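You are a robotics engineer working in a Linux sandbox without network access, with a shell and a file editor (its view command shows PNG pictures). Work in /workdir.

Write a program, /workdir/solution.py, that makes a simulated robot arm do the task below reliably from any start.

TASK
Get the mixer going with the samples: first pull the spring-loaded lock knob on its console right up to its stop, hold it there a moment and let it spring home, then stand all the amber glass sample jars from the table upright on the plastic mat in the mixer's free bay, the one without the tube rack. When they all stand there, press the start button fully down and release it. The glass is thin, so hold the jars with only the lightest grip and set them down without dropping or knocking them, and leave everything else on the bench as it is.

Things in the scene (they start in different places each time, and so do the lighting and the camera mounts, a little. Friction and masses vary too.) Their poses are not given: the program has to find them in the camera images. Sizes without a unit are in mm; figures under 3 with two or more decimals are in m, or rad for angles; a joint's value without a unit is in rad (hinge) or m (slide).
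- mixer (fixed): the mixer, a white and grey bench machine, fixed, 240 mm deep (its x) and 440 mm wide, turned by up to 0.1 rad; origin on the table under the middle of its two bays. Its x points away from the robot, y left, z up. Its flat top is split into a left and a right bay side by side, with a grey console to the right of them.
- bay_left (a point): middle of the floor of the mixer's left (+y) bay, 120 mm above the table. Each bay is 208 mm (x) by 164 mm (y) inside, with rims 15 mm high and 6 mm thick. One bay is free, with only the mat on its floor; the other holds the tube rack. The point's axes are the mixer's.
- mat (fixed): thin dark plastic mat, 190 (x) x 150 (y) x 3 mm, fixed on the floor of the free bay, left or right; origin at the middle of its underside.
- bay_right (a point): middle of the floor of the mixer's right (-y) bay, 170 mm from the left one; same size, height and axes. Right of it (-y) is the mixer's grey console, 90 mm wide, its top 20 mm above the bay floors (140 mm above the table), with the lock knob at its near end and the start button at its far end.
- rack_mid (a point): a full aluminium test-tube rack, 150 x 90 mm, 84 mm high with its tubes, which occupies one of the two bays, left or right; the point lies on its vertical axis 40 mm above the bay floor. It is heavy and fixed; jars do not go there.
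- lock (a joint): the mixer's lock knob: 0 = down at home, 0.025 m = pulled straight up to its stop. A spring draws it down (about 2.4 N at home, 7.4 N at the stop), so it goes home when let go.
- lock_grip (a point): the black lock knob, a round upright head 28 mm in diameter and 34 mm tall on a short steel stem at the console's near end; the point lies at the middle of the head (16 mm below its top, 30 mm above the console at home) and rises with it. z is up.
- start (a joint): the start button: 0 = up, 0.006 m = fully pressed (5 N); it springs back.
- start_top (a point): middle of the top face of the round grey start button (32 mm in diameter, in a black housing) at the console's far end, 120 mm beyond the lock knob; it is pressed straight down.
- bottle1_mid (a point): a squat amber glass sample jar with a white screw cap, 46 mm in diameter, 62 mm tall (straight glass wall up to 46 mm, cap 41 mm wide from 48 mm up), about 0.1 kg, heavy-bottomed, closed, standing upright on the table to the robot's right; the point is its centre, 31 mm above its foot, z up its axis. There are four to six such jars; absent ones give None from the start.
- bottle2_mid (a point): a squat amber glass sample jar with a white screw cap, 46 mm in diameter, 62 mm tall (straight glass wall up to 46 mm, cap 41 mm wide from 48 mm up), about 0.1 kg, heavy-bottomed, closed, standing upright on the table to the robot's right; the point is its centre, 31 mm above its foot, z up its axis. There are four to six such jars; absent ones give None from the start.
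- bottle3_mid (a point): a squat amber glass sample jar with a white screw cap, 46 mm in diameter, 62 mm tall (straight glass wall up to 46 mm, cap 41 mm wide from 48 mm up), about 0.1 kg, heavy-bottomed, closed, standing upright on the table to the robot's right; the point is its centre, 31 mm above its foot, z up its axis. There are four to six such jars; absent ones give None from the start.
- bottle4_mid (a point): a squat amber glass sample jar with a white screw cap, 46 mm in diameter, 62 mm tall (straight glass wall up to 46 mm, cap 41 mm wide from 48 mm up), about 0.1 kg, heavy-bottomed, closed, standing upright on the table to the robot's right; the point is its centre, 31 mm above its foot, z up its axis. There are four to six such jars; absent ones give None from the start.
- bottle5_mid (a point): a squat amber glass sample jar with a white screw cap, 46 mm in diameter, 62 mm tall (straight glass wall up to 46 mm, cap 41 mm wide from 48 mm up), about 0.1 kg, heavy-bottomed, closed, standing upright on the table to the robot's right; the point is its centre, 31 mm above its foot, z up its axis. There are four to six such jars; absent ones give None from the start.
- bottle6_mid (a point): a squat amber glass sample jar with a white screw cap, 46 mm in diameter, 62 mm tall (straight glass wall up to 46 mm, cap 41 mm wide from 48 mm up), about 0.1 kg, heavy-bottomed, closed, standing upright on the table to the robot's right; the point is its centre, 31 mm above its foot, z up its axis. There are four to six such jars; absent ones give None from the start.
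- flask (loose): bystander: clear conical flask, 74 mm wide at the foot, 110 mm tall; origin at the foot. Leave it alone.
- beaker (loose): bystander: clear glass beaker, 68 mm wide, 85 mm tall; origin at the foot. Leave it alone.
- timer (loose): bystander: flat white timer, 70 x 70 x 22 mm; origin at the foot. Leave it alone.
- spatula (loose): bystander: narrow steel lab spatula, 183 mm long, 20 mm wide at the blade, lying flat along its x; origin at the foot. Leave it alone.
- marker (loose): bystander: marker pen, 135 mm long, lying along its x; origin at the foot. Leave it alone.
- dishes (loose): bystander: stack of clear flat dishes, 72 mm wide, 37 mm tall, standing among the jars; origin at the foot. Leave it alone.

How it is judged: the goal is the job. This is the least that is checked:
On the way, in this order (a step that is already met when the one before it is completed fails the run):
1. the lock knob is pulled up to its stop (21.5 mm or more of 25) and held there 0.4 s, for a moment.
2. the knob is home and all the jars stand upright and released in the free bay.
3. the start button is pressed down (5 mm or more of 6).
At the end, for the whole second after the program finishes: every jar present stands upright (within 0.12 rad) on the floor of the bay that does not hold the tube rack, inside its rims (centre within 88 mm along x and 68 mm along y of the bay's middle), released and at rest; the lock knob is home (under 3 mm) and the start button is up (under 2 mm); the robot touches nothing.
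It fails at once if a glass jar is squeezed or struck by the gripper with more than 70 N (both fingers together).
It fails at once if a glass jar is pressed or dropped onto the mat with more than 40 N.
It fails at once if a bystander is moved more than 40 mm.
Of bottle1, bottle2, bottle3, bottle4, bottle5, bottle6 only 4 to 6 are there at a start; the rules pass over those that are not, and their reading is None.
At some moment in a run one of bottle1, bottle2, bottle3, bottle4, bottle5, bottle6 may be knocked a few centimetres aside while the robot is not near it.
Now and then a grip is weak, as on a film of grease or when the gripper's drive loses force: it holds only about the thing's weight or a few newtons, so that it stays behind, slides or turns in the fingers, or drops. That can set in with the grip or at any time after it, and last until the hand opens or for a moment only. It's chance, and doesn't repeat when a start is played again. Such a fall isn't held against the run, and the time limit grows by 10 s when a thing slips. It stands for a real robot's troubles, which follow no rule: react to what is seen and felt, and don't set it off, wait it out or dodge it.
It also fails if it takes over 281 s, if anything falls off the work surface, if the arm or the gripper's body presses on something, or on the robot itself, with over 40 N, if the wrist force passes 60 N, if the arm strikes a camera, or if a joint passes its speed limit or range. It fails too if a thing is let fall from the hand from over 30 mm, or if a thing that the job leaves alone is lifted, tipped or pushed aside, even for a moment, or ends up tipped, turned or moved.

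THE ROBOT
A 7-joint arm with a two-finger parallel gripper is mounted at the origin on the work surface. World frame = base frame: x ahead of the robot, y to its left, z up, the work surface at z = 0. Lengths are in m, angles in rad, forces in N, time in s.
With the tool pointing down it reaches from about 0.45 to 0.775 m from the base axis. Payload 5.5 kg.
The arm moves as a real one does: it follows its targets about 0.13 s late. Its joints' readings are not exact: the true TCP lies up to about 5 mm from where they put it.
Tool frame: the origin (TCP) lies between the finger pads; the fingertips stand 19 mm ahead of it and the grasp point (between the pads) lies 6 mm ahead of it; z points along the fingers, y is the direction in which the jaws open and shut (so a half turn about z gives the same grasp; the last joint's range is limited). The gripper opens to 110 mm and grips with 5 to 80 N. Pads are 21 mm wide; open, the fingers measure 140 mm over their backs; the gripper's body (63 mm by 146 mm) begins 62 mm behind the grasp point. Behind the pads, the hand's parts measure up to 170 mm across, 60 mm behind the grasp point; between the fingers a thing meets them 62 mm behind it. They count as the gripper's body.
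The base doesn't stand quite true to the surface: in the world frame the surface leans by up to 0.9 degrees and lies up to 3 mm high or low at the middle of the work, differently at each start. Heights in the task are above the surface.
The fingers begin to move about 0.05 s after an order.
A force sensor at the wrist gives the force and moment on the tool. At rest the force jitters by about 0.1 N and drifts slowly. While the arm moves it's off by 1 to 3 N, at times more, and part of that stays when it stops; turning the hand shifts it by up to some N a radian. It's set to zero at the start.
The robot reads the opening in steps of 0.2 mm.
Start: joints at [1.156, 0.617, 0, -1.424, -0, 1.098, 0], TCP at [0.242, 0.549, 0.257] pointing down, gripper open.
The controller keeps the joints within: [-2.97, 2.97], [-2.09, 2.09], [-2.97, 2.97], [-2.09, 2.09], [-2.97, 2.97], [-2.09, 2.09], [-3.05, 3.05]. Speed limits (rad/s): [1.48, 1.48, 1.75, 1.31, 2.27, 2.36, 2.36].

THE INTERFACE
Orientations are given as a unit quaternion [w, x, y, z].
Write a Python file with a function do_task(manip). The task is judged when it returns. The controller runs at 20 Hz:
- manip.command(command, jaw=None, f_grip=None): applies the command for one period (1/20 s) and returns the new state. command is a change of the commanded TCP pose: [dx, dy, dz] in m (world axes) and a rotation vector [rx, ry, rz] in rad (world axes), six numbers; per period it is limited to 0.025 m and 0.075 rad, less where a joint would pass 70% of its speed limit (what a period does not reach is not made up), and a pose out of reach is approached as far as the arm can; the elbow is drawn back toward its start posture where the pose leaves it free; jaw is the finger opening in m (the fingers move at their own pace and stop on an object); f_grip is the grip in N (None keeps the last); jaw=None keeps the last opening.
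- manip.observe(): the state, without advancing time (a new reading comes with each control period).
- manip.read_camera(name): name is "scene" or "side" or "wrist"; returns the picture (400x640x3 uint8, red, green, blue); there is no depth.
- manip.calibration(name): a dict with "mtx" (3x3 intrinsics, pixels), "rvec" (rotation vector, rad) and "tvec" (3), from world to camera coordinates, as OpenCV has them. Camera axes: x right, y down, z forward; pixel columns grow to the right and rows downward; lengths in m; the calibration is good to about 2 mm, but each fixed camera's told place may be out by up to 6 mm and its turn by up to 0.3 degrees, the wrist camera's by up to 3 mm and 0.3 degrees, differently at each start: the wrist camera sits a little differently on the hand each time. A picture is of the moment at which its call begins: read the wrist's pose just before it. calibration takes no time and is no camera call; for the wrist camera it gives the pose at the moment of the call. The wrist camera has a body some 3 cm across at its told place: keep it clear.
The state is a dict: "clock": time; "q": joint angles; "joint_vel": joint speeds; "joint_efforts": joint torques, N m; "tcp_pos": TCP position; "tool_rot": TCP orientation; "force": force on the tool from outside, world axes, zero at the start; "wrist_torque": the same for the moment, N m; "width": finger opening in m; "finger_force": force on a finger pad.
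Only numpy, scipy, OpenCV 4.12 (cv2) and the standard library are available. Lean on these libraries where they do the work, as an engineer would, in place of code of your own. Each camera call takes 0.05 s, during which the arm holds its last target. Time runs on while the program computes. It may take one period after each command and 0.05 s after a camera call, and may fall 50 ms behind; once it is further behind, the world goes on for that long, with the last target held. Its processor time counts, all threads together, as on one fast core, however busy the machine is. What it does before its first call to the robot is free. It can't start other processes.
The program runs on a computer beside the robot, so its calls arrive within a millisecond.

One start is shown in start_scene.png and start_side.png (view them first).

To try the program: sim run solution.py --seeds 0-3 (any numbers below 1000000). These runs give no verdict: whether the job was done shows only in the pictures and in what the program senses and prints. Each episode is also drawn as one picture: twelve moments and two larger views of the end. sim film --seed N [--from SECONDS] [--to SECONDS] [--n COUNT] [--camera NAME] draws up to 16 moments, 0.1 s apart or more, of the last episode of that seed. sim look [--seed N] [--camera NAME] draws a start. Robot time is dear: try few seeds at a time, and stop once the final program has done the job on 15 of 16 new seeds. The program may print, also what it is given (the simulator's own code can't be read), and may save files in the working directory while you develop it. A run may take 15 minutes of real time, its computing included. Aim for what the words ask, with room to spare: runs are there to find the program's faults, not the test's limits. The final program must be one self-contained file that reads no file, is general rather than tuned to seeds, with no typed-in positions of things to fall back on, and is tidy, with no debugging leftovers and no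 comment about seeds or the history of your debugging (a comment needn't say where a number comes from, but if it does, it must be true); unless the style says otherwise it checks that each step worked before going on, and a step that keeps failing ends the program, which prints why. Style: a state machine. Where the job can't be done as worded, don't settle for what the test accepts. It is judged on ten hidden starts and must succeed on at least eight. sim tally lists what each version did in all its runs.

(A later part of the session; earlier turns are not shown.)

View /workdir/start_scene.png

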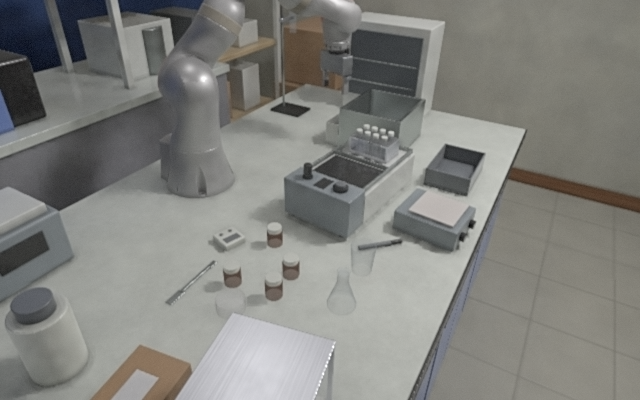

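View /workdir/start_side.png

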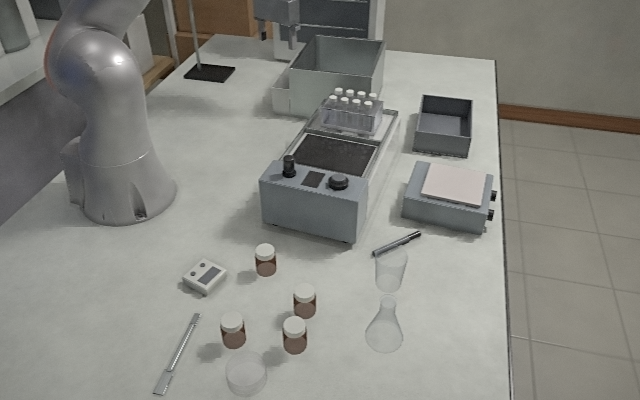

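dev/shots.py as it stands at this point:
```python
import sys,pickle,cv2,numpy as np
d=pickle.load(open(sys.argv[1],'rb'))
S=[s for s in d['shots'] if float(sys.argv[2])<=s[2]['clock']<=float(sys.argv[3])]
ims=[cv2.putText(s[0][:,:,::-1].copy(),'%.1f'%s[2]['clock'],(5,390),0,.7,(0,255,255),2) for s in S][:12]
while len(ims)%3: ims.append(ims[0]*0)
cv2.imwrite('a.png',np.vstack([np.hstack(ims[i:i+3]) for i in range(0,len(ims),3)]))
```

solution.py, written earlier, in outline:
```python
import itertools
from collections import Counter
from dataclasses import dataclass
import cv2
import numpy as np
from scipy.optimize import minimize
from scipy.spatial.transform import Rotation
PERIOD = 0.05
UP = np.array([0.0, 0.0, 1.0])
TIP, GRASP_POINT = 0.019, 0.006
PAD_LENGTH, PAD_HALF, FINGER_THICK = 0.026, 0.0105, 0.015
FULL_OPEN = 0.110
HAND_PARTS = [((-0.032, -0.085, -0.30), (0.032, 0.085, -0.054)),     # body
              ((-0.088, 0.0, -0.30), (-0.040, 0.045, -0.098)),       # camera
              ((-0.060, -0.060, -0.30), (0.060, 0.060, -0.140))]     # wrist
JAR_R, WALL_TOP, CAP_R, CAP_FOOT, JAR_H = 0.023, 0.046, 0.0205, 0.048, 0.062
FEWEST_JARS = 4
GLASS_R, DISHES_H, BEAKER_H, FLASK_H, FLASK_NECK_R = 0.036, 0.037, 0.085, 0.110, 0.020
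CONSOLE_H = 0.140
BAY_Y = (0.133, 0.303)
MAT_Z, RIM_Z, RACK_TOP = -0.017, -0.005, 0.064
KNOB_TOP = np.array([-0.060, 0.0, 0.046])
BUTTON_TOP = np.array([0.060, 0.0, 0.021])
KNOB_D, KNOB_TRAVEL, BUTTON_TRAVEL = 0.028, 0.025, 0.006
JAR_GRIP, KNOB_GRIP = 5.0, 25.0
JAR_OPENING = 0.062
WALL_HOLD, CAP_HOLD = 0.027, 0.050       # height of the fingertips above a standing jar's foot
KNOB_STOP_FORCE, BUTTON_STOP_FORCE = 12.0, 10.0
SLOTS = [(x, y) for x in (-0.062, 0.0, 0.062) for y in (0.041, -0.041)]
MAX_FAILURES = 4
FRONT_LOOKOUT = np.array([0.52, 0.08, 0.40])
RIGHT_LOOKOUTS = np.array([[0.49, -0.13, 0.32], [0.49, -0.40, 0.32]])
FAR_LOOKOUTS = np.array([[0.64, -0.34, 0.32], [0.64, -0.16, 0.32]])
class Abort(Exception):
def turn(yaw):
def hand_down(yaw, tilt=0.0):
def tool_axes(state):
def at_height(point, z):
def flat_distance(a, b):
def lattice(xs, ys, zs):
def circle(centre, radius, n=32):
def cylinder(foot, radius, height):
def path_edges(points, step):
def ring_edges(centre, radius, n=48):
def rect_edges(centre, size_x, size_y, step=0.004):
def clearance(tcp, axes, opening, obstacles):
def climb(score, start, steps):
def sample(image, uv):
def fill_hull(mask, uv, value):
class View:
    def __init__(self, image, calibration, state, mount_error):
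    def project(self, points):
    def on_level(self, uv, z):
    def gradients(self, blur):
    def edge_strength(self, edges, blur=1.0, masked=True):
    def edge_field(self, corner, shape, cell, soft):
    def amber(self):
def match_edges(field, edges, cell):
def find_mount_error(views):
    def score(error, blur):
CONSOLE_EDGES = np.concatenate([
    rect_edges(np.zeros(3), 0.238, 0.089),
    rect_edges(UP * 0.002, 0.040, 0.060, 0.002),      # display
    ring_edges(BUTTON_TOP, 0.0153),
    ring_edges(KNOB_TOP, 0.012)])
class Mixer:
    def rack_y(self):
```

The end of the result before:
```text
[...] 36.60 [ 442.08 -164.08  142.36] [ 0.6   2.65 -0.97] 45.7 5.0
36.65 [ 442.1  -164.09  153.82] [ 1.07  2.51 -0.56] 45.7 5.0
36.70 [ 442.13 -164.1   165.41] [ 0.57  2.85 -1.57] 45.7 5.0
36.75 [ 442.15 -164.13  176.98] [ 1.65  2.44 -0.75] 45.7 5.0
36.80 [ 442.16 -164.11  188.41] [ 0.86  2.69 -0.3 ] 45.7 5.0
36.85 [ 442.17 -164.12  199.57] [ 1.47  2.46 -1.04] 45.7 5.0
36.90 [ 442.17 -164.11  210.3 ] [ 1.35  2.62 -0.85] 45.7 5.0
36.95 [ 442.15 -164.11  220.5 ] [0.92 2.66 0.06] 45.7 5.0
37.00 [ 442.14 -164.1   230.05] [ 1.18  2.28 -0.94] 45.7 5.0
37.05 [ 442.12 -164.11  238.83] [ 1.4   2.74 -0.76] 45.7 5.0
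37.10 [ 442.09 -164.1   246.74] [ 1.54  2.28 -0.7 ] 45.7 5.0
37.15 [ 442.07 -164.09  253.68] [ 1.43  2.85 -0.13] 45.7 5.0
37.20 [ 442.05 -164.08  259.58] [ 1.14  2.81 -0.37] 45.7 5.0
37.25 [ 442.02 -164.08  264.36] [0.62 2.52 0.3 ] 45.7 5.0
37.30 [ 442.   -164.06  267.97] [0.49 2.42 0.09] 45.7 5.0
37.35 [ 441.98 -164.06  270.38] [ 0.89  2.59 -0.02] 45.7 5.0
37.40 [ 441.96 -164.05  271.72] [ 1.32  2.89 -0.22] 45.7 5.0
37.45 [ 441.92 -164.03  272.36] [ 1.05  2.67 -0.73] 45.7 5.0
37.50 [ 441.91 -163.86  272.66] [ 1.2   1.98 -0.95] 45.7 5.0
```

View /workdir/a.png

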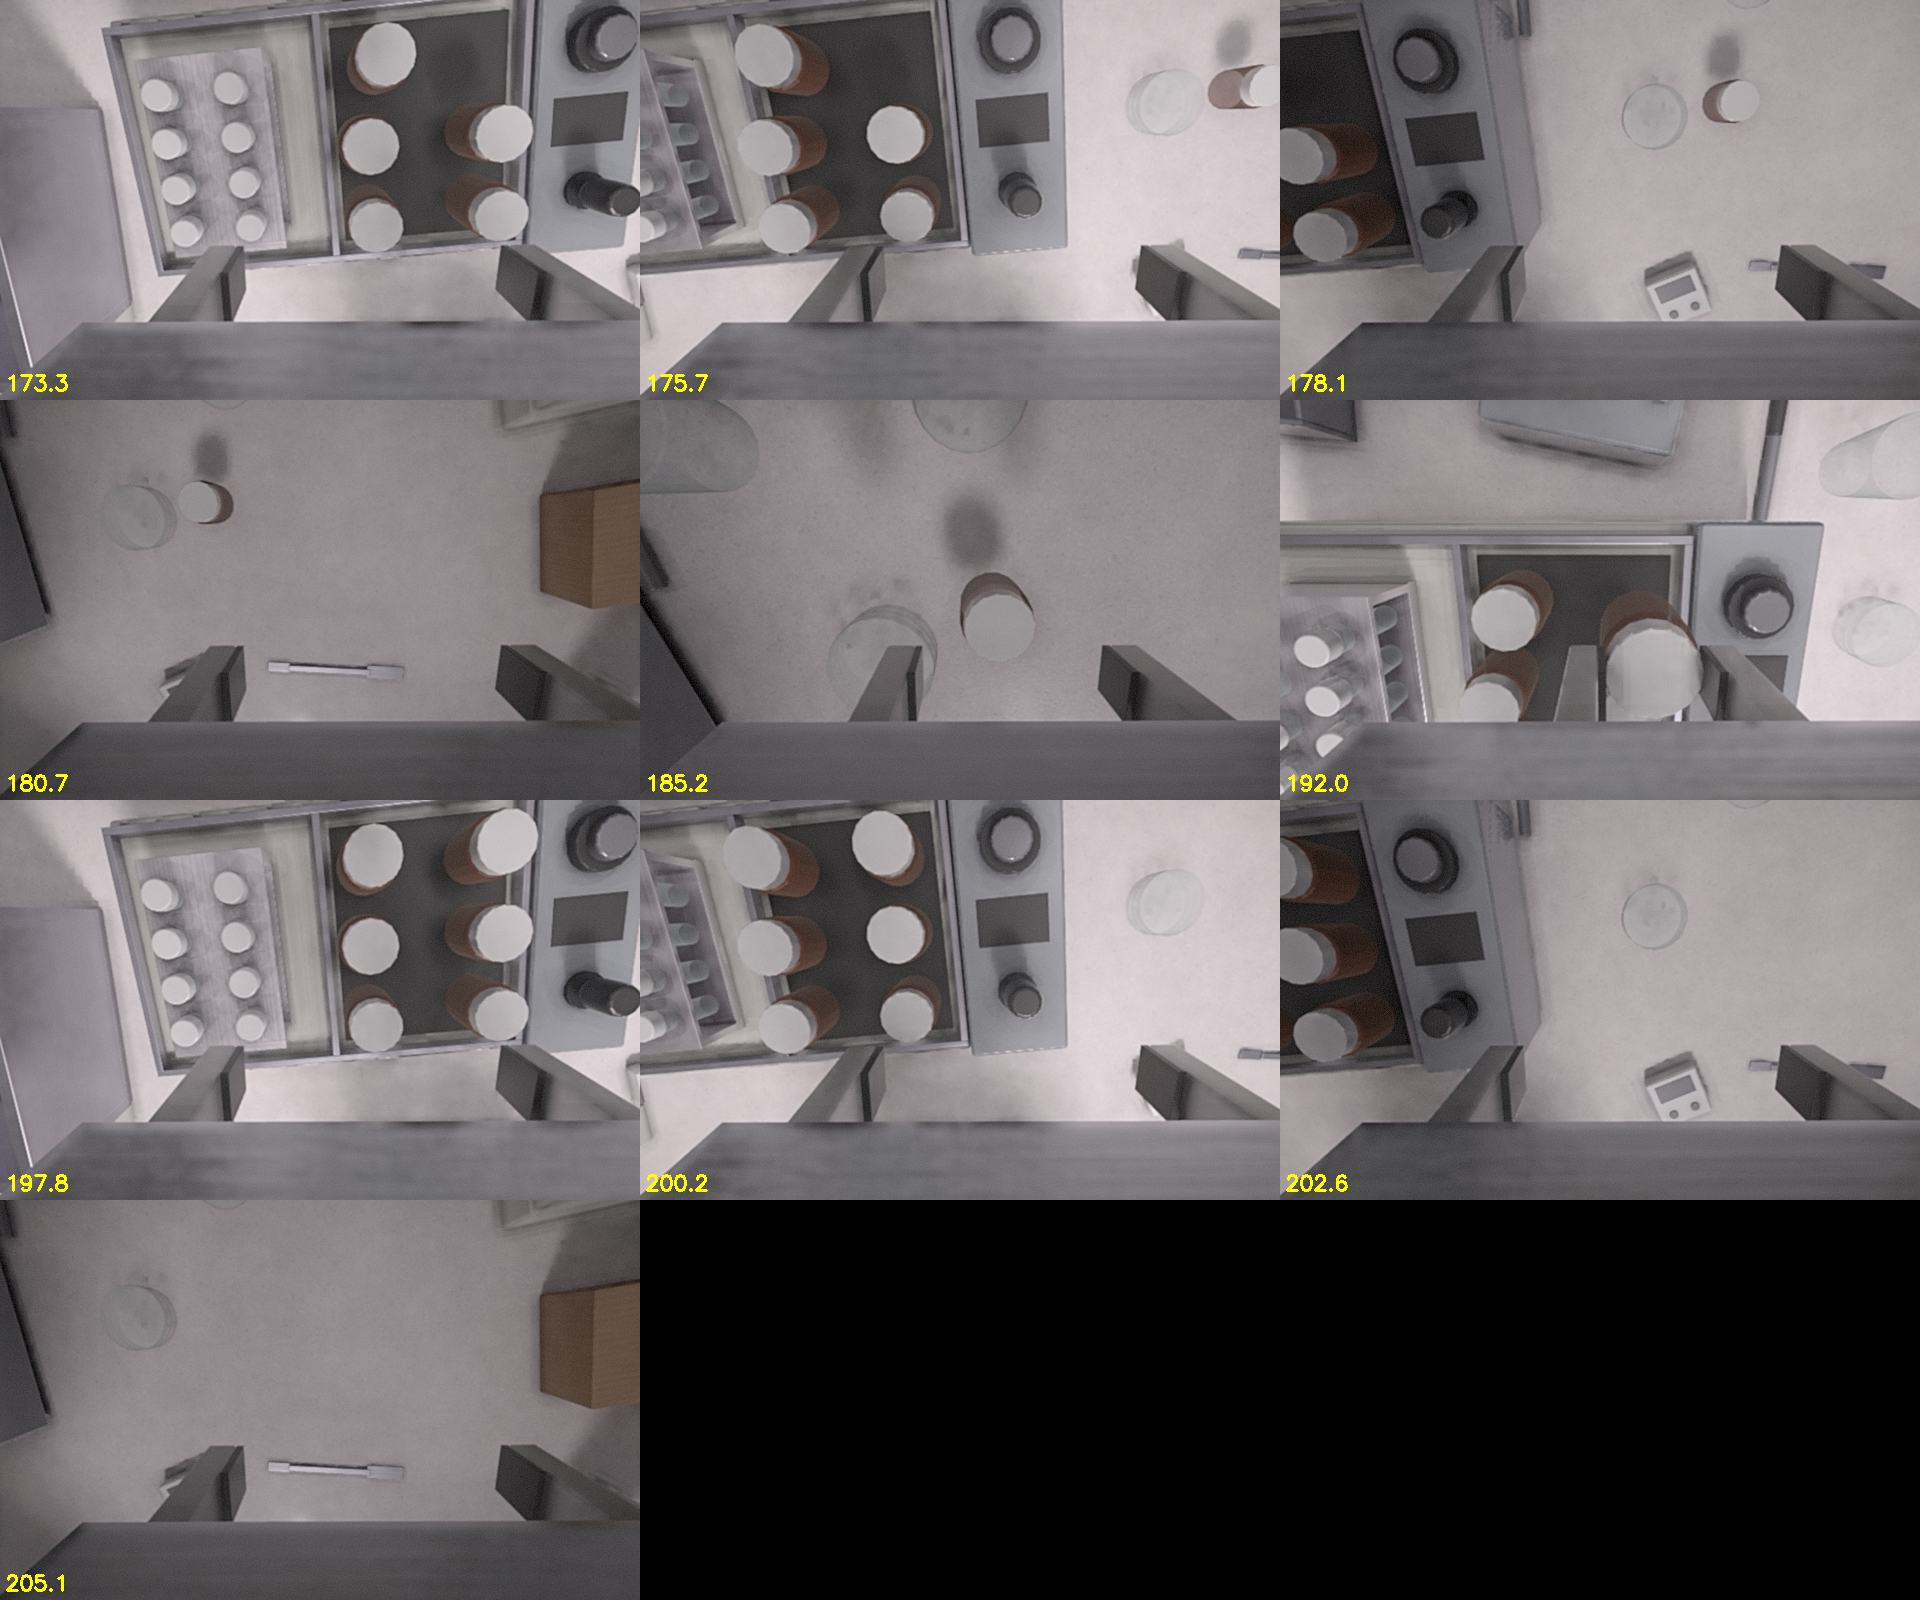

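```bash
cd /workdir; cat > dev/t5.py <<'E'
import sys;sys.path.insert(0,'.')
import solution as S
from solution import *
import pickle,glob,time
np.set_printoptions(precision=1,suppress=True,linewidth=170)
d=pickle.load(open('data/r_21799767.pkl','rb'));m=Mixer(*d['mixer'])
def V(a,b): return [View(*s,d['mount']) for s in d['shots'] if a<=s[2]['clock']<=b]
for a,b in ((19.5,27.2),(116,124.6),(196,205.2)):
    vs=V(a,b);am=[v.amber() for v in vs];print(len(vs))
    for j in find_jars(vs,m):
        p=np.r_[j.bottom+UP*JAR_H,.02]
        for bl in (2.,1.): p,q=climb(lambda p:sum(v.edge_strength(ring_edges(p[:3],p[3]),bl) for v in vs),p,[.001,.001,.002,.0005])
        out=[]
        for shr,z0 in ((0,0),(.0003,0),(.0006,0),(.0003,.002),(.0006,.002),(.0006,.004)):
            S.JAR_WALL=np.concatenate([circle(UP*z,JAR_R-shr,24) for z in (z0,WALL_TOP)])-UP*WALL_TOP/2
            k=refine_jar(j,vs,am); out.append((k.bottom[2]-p[2]+JAR_H)*1e3); out.append(amber_fit(k,vs,am)[0])
        print(j.bottom*1e3,(p-np.r_[j.bottom+UP*JAR_H,0])*1e3,np.array(out))
vs=V(19.5,27.2)
cell, shape, corner = 0.0015, (400, 440), at_height(vs[0].tcp - [0.2, 0.53, 0], .006)
for z,rs in ((0,(.026,.028,.03,.032,.0335,.0365)),(.085,(.032,.0335,.035)),(.11,(.012,.014,.016,.018))):
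    F=[v.edge_field(corner+UP*z,shape,cell,2.) for v in vs]
    for r in rs:
        M=np.sort([match_edges(f,ring_edges(np.zeros(3),r,128),cell) for f in F],0)[-2:].mean(0);M[:,:240]=0;o=[]
        for k in range(3):
            _,s,_,w=cv2.minMaxLoc(M);o.append((round(s,2),(corner[:2]+np.array(w)*cell).round(3).tolist()));cv2.circle(M,w,30,0,-1)
        print(z,r,o)
E
python3 dev/t5.py; python3 dev/shots.py data/r_21799767.pkl 0 42
```

View /workdir/a.png

```text
4
[ 503.9 -441.6    7.2] [ 0.2  1.  -3.  19.8] [   3.2 1905.2    4.  1947.8    3.  1987.6    2.6 1953.6    3.1 1967.     2.3 1939.7]
[ 565.4 -357.4    6.6] [-0.1  0.1 -3.7 19.9] [   5.2 1767.8    5.  1860.4    3.7 1939.4    3.5 1875.2    3.7 1949.2    3.6 1929.7]
[ 423.6 -342.7    9.8] [ 0.6  0.2 -4.1 19.9] [   5.1 1454.2    5.  1486.     4.8 1507.3    3.4 1485.9    3.4 1503.2    1.2 1477.4]
[ 440.4 -164.4   10.2] [-0.1  0.2 -5.7 20. ] [   5.6 1467.6    6.3 1509.6    5.7 1543.2    5.4 1514.9    4.3 1541.4    2.4 1516.2]
[ 440.5 -248.3   10.9] [ 0.1  0.4 -6.3 19.8] [   7.1 2014.2    7.  2051.5    6.3 2083.4    4.6 2065.     4.2 2083.3    3.8 2055.6]
[ 565.2 -252.1    8.4] [ 0.1 -0.4 -6.6 20.1] [   6.6 1599.2    6.2 1684.6    6.5 1740.7    6.4 1698.3    5.6 1738.     5.1 1732.8]
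4
[463.6 106.6 130. ] [-0.2  0.2 -3.2 20.1] [   2.9 4651.3    3.3 4560.1    3.9 4446.4    3.4 4437.3    3.2 4327.5    3.3 4216.6]
[516.5 194.  122.3] [ 0.5  0.5  2.4 20.3] [   2.8 2266.3    1.5 2186.1    1.5 2094.6   -0.1 2102.4    0.7 2015.7   -2.1 1948.5]
[453.6 201.7 125.2] [-0.   0.4  0.4 20.4] [   2.9 2822.1    3.1 2763.2    3.1 2690.1    1.1 2686.3    0.4 2621.1   -0.4 2538.9]
[ 565.8 -251.8    5.9] [-0.3 -0.3 -3.7 20. ] [   6.4 2056.2    4.9 2093.7    5.1 2136.2    4.4 2115.5    4.5 2131.5    3.7 2106.3]
[ 504.2 -441.4    6.1] [ 0.   1.4 -1.4 19.9] [   2.4 1336.     2.6 1372.5    2.3 1386.8    1.9 1362.9    1.3 1371.7    1.8 1344.2]
[ 565.5 -356.6    6.7] [-0.1 -0.6 -3.9 19.8] [  5.3 805.3   5.  868.6   5.1 912.3   4.9 872.8   3.9 906.2   4.  886.8]
4
[585.8 118.9 127.3] [ 0.8 -0.1 -2.2 20.3] [   2.7 5482.4    2.6 5357.8    2.3 5192.6    2.7 5221.2    3.1 5065.3    2.2 4913.6]
[525.  113.1 128.7] [ 0.  -0.2 -2.7 20.4] [   2.6 4482.9    2.8 4353.4    3.  4240.7    2.6 4261.5    3.  4130.6    2.8 4019.2]
[463.3 106.9 130.4] [ 0.  -0.1 -3.8 20.1] [   3.2 4644.     3.8 4547.5    3.3 4443.2    3.6 4442.4    3.4 4331.8    3.8 4187.1]
[577.3 209.  129.8] [ 0.4  0.4 -6.2 20.2] [   6.2 2451.3    6.7 2372.6    6.2 2281.3    6.1 2316.     6.2 2232.8    6.2 2173.3]
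[516.  208.2 130.9] [-0.3  0.6 -6.4 20.2] [   7.  2039.3    6.4 1982.6    6.8 1916.4    6.  1932.7    6.2 1864.6    6.4 1820.2]
[453.9 201.3 126.2] [-0.3  0.8 -0.9 20.3] [   3.  2821.6    3.2 2759.6    2.1 2694.4    1.  2696.3    0.9 2633.6    1.  2540.4]
0 0.026 [(0.68, [0.714, -0.103]), (0.33, [0.693, -0.265]), (0.25, [0.665, -0.603])]
0 0.028 [(0.66, [0.714, -0.103]), (0.39, [0.714, -0.27]), (0.27, [0.668, -0.603])]
0 0.03 [(0.44, [0.713, -0.105]), (0.36, [0.704, -0.264]), (0.26, [0.669, -0.601])]
0 0.032 [(0.46, [0.701, -0.279]), (0.37, [0.72, -0.105]), (0.27, [0.674, -0.601])]
0 0.0335 [(0.46, [0.705, -0.277]), (0.38, [0.711, -0.096]), (0.25, [0.674, -0.601])]
0 0.0365 [(0.72, [0.702, -0.273]), (0.4, [0.717, -0.091]), (0.21, [0.675, -0.607])]
0.085 0.032 [(0.56, [0.714, -0.105]), (0.37, [0.704, -0.28]), (0.18, [0.767, -0.142])]
0.085 0.0335 [(0.62, [0.714, -0.105]), (0.27, [0.705, -0.249]), (0.17, [0.68, -0.616])]
0.085 0.035 [(0.52, [0.714, -0.103]), (0.24, [0.699, -0.249]), (0.18, [0.681, -0.616])]
0.11 0.012 [(0.5, [0.705, -0.276]), (0.29, [0.747, -0.096]), (0.29, [0.707, -0.123])]
0.11 0.014 [(0.5, [0.705, -0.27]), (0.28, [0.707, -0.121]), (0.26, [0.744, -0.09])]
0.11 0.016 [(0.51, [0.705, -0.271]), (0.31, [0.65, -0.306]), (0.27, [0.705, -0.12])]
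0.11 0.018 [(0.4, [0.705, -0.273]), (0.37, [0.713, -0.112]), (0.3, [0.65, -0.304])]
```

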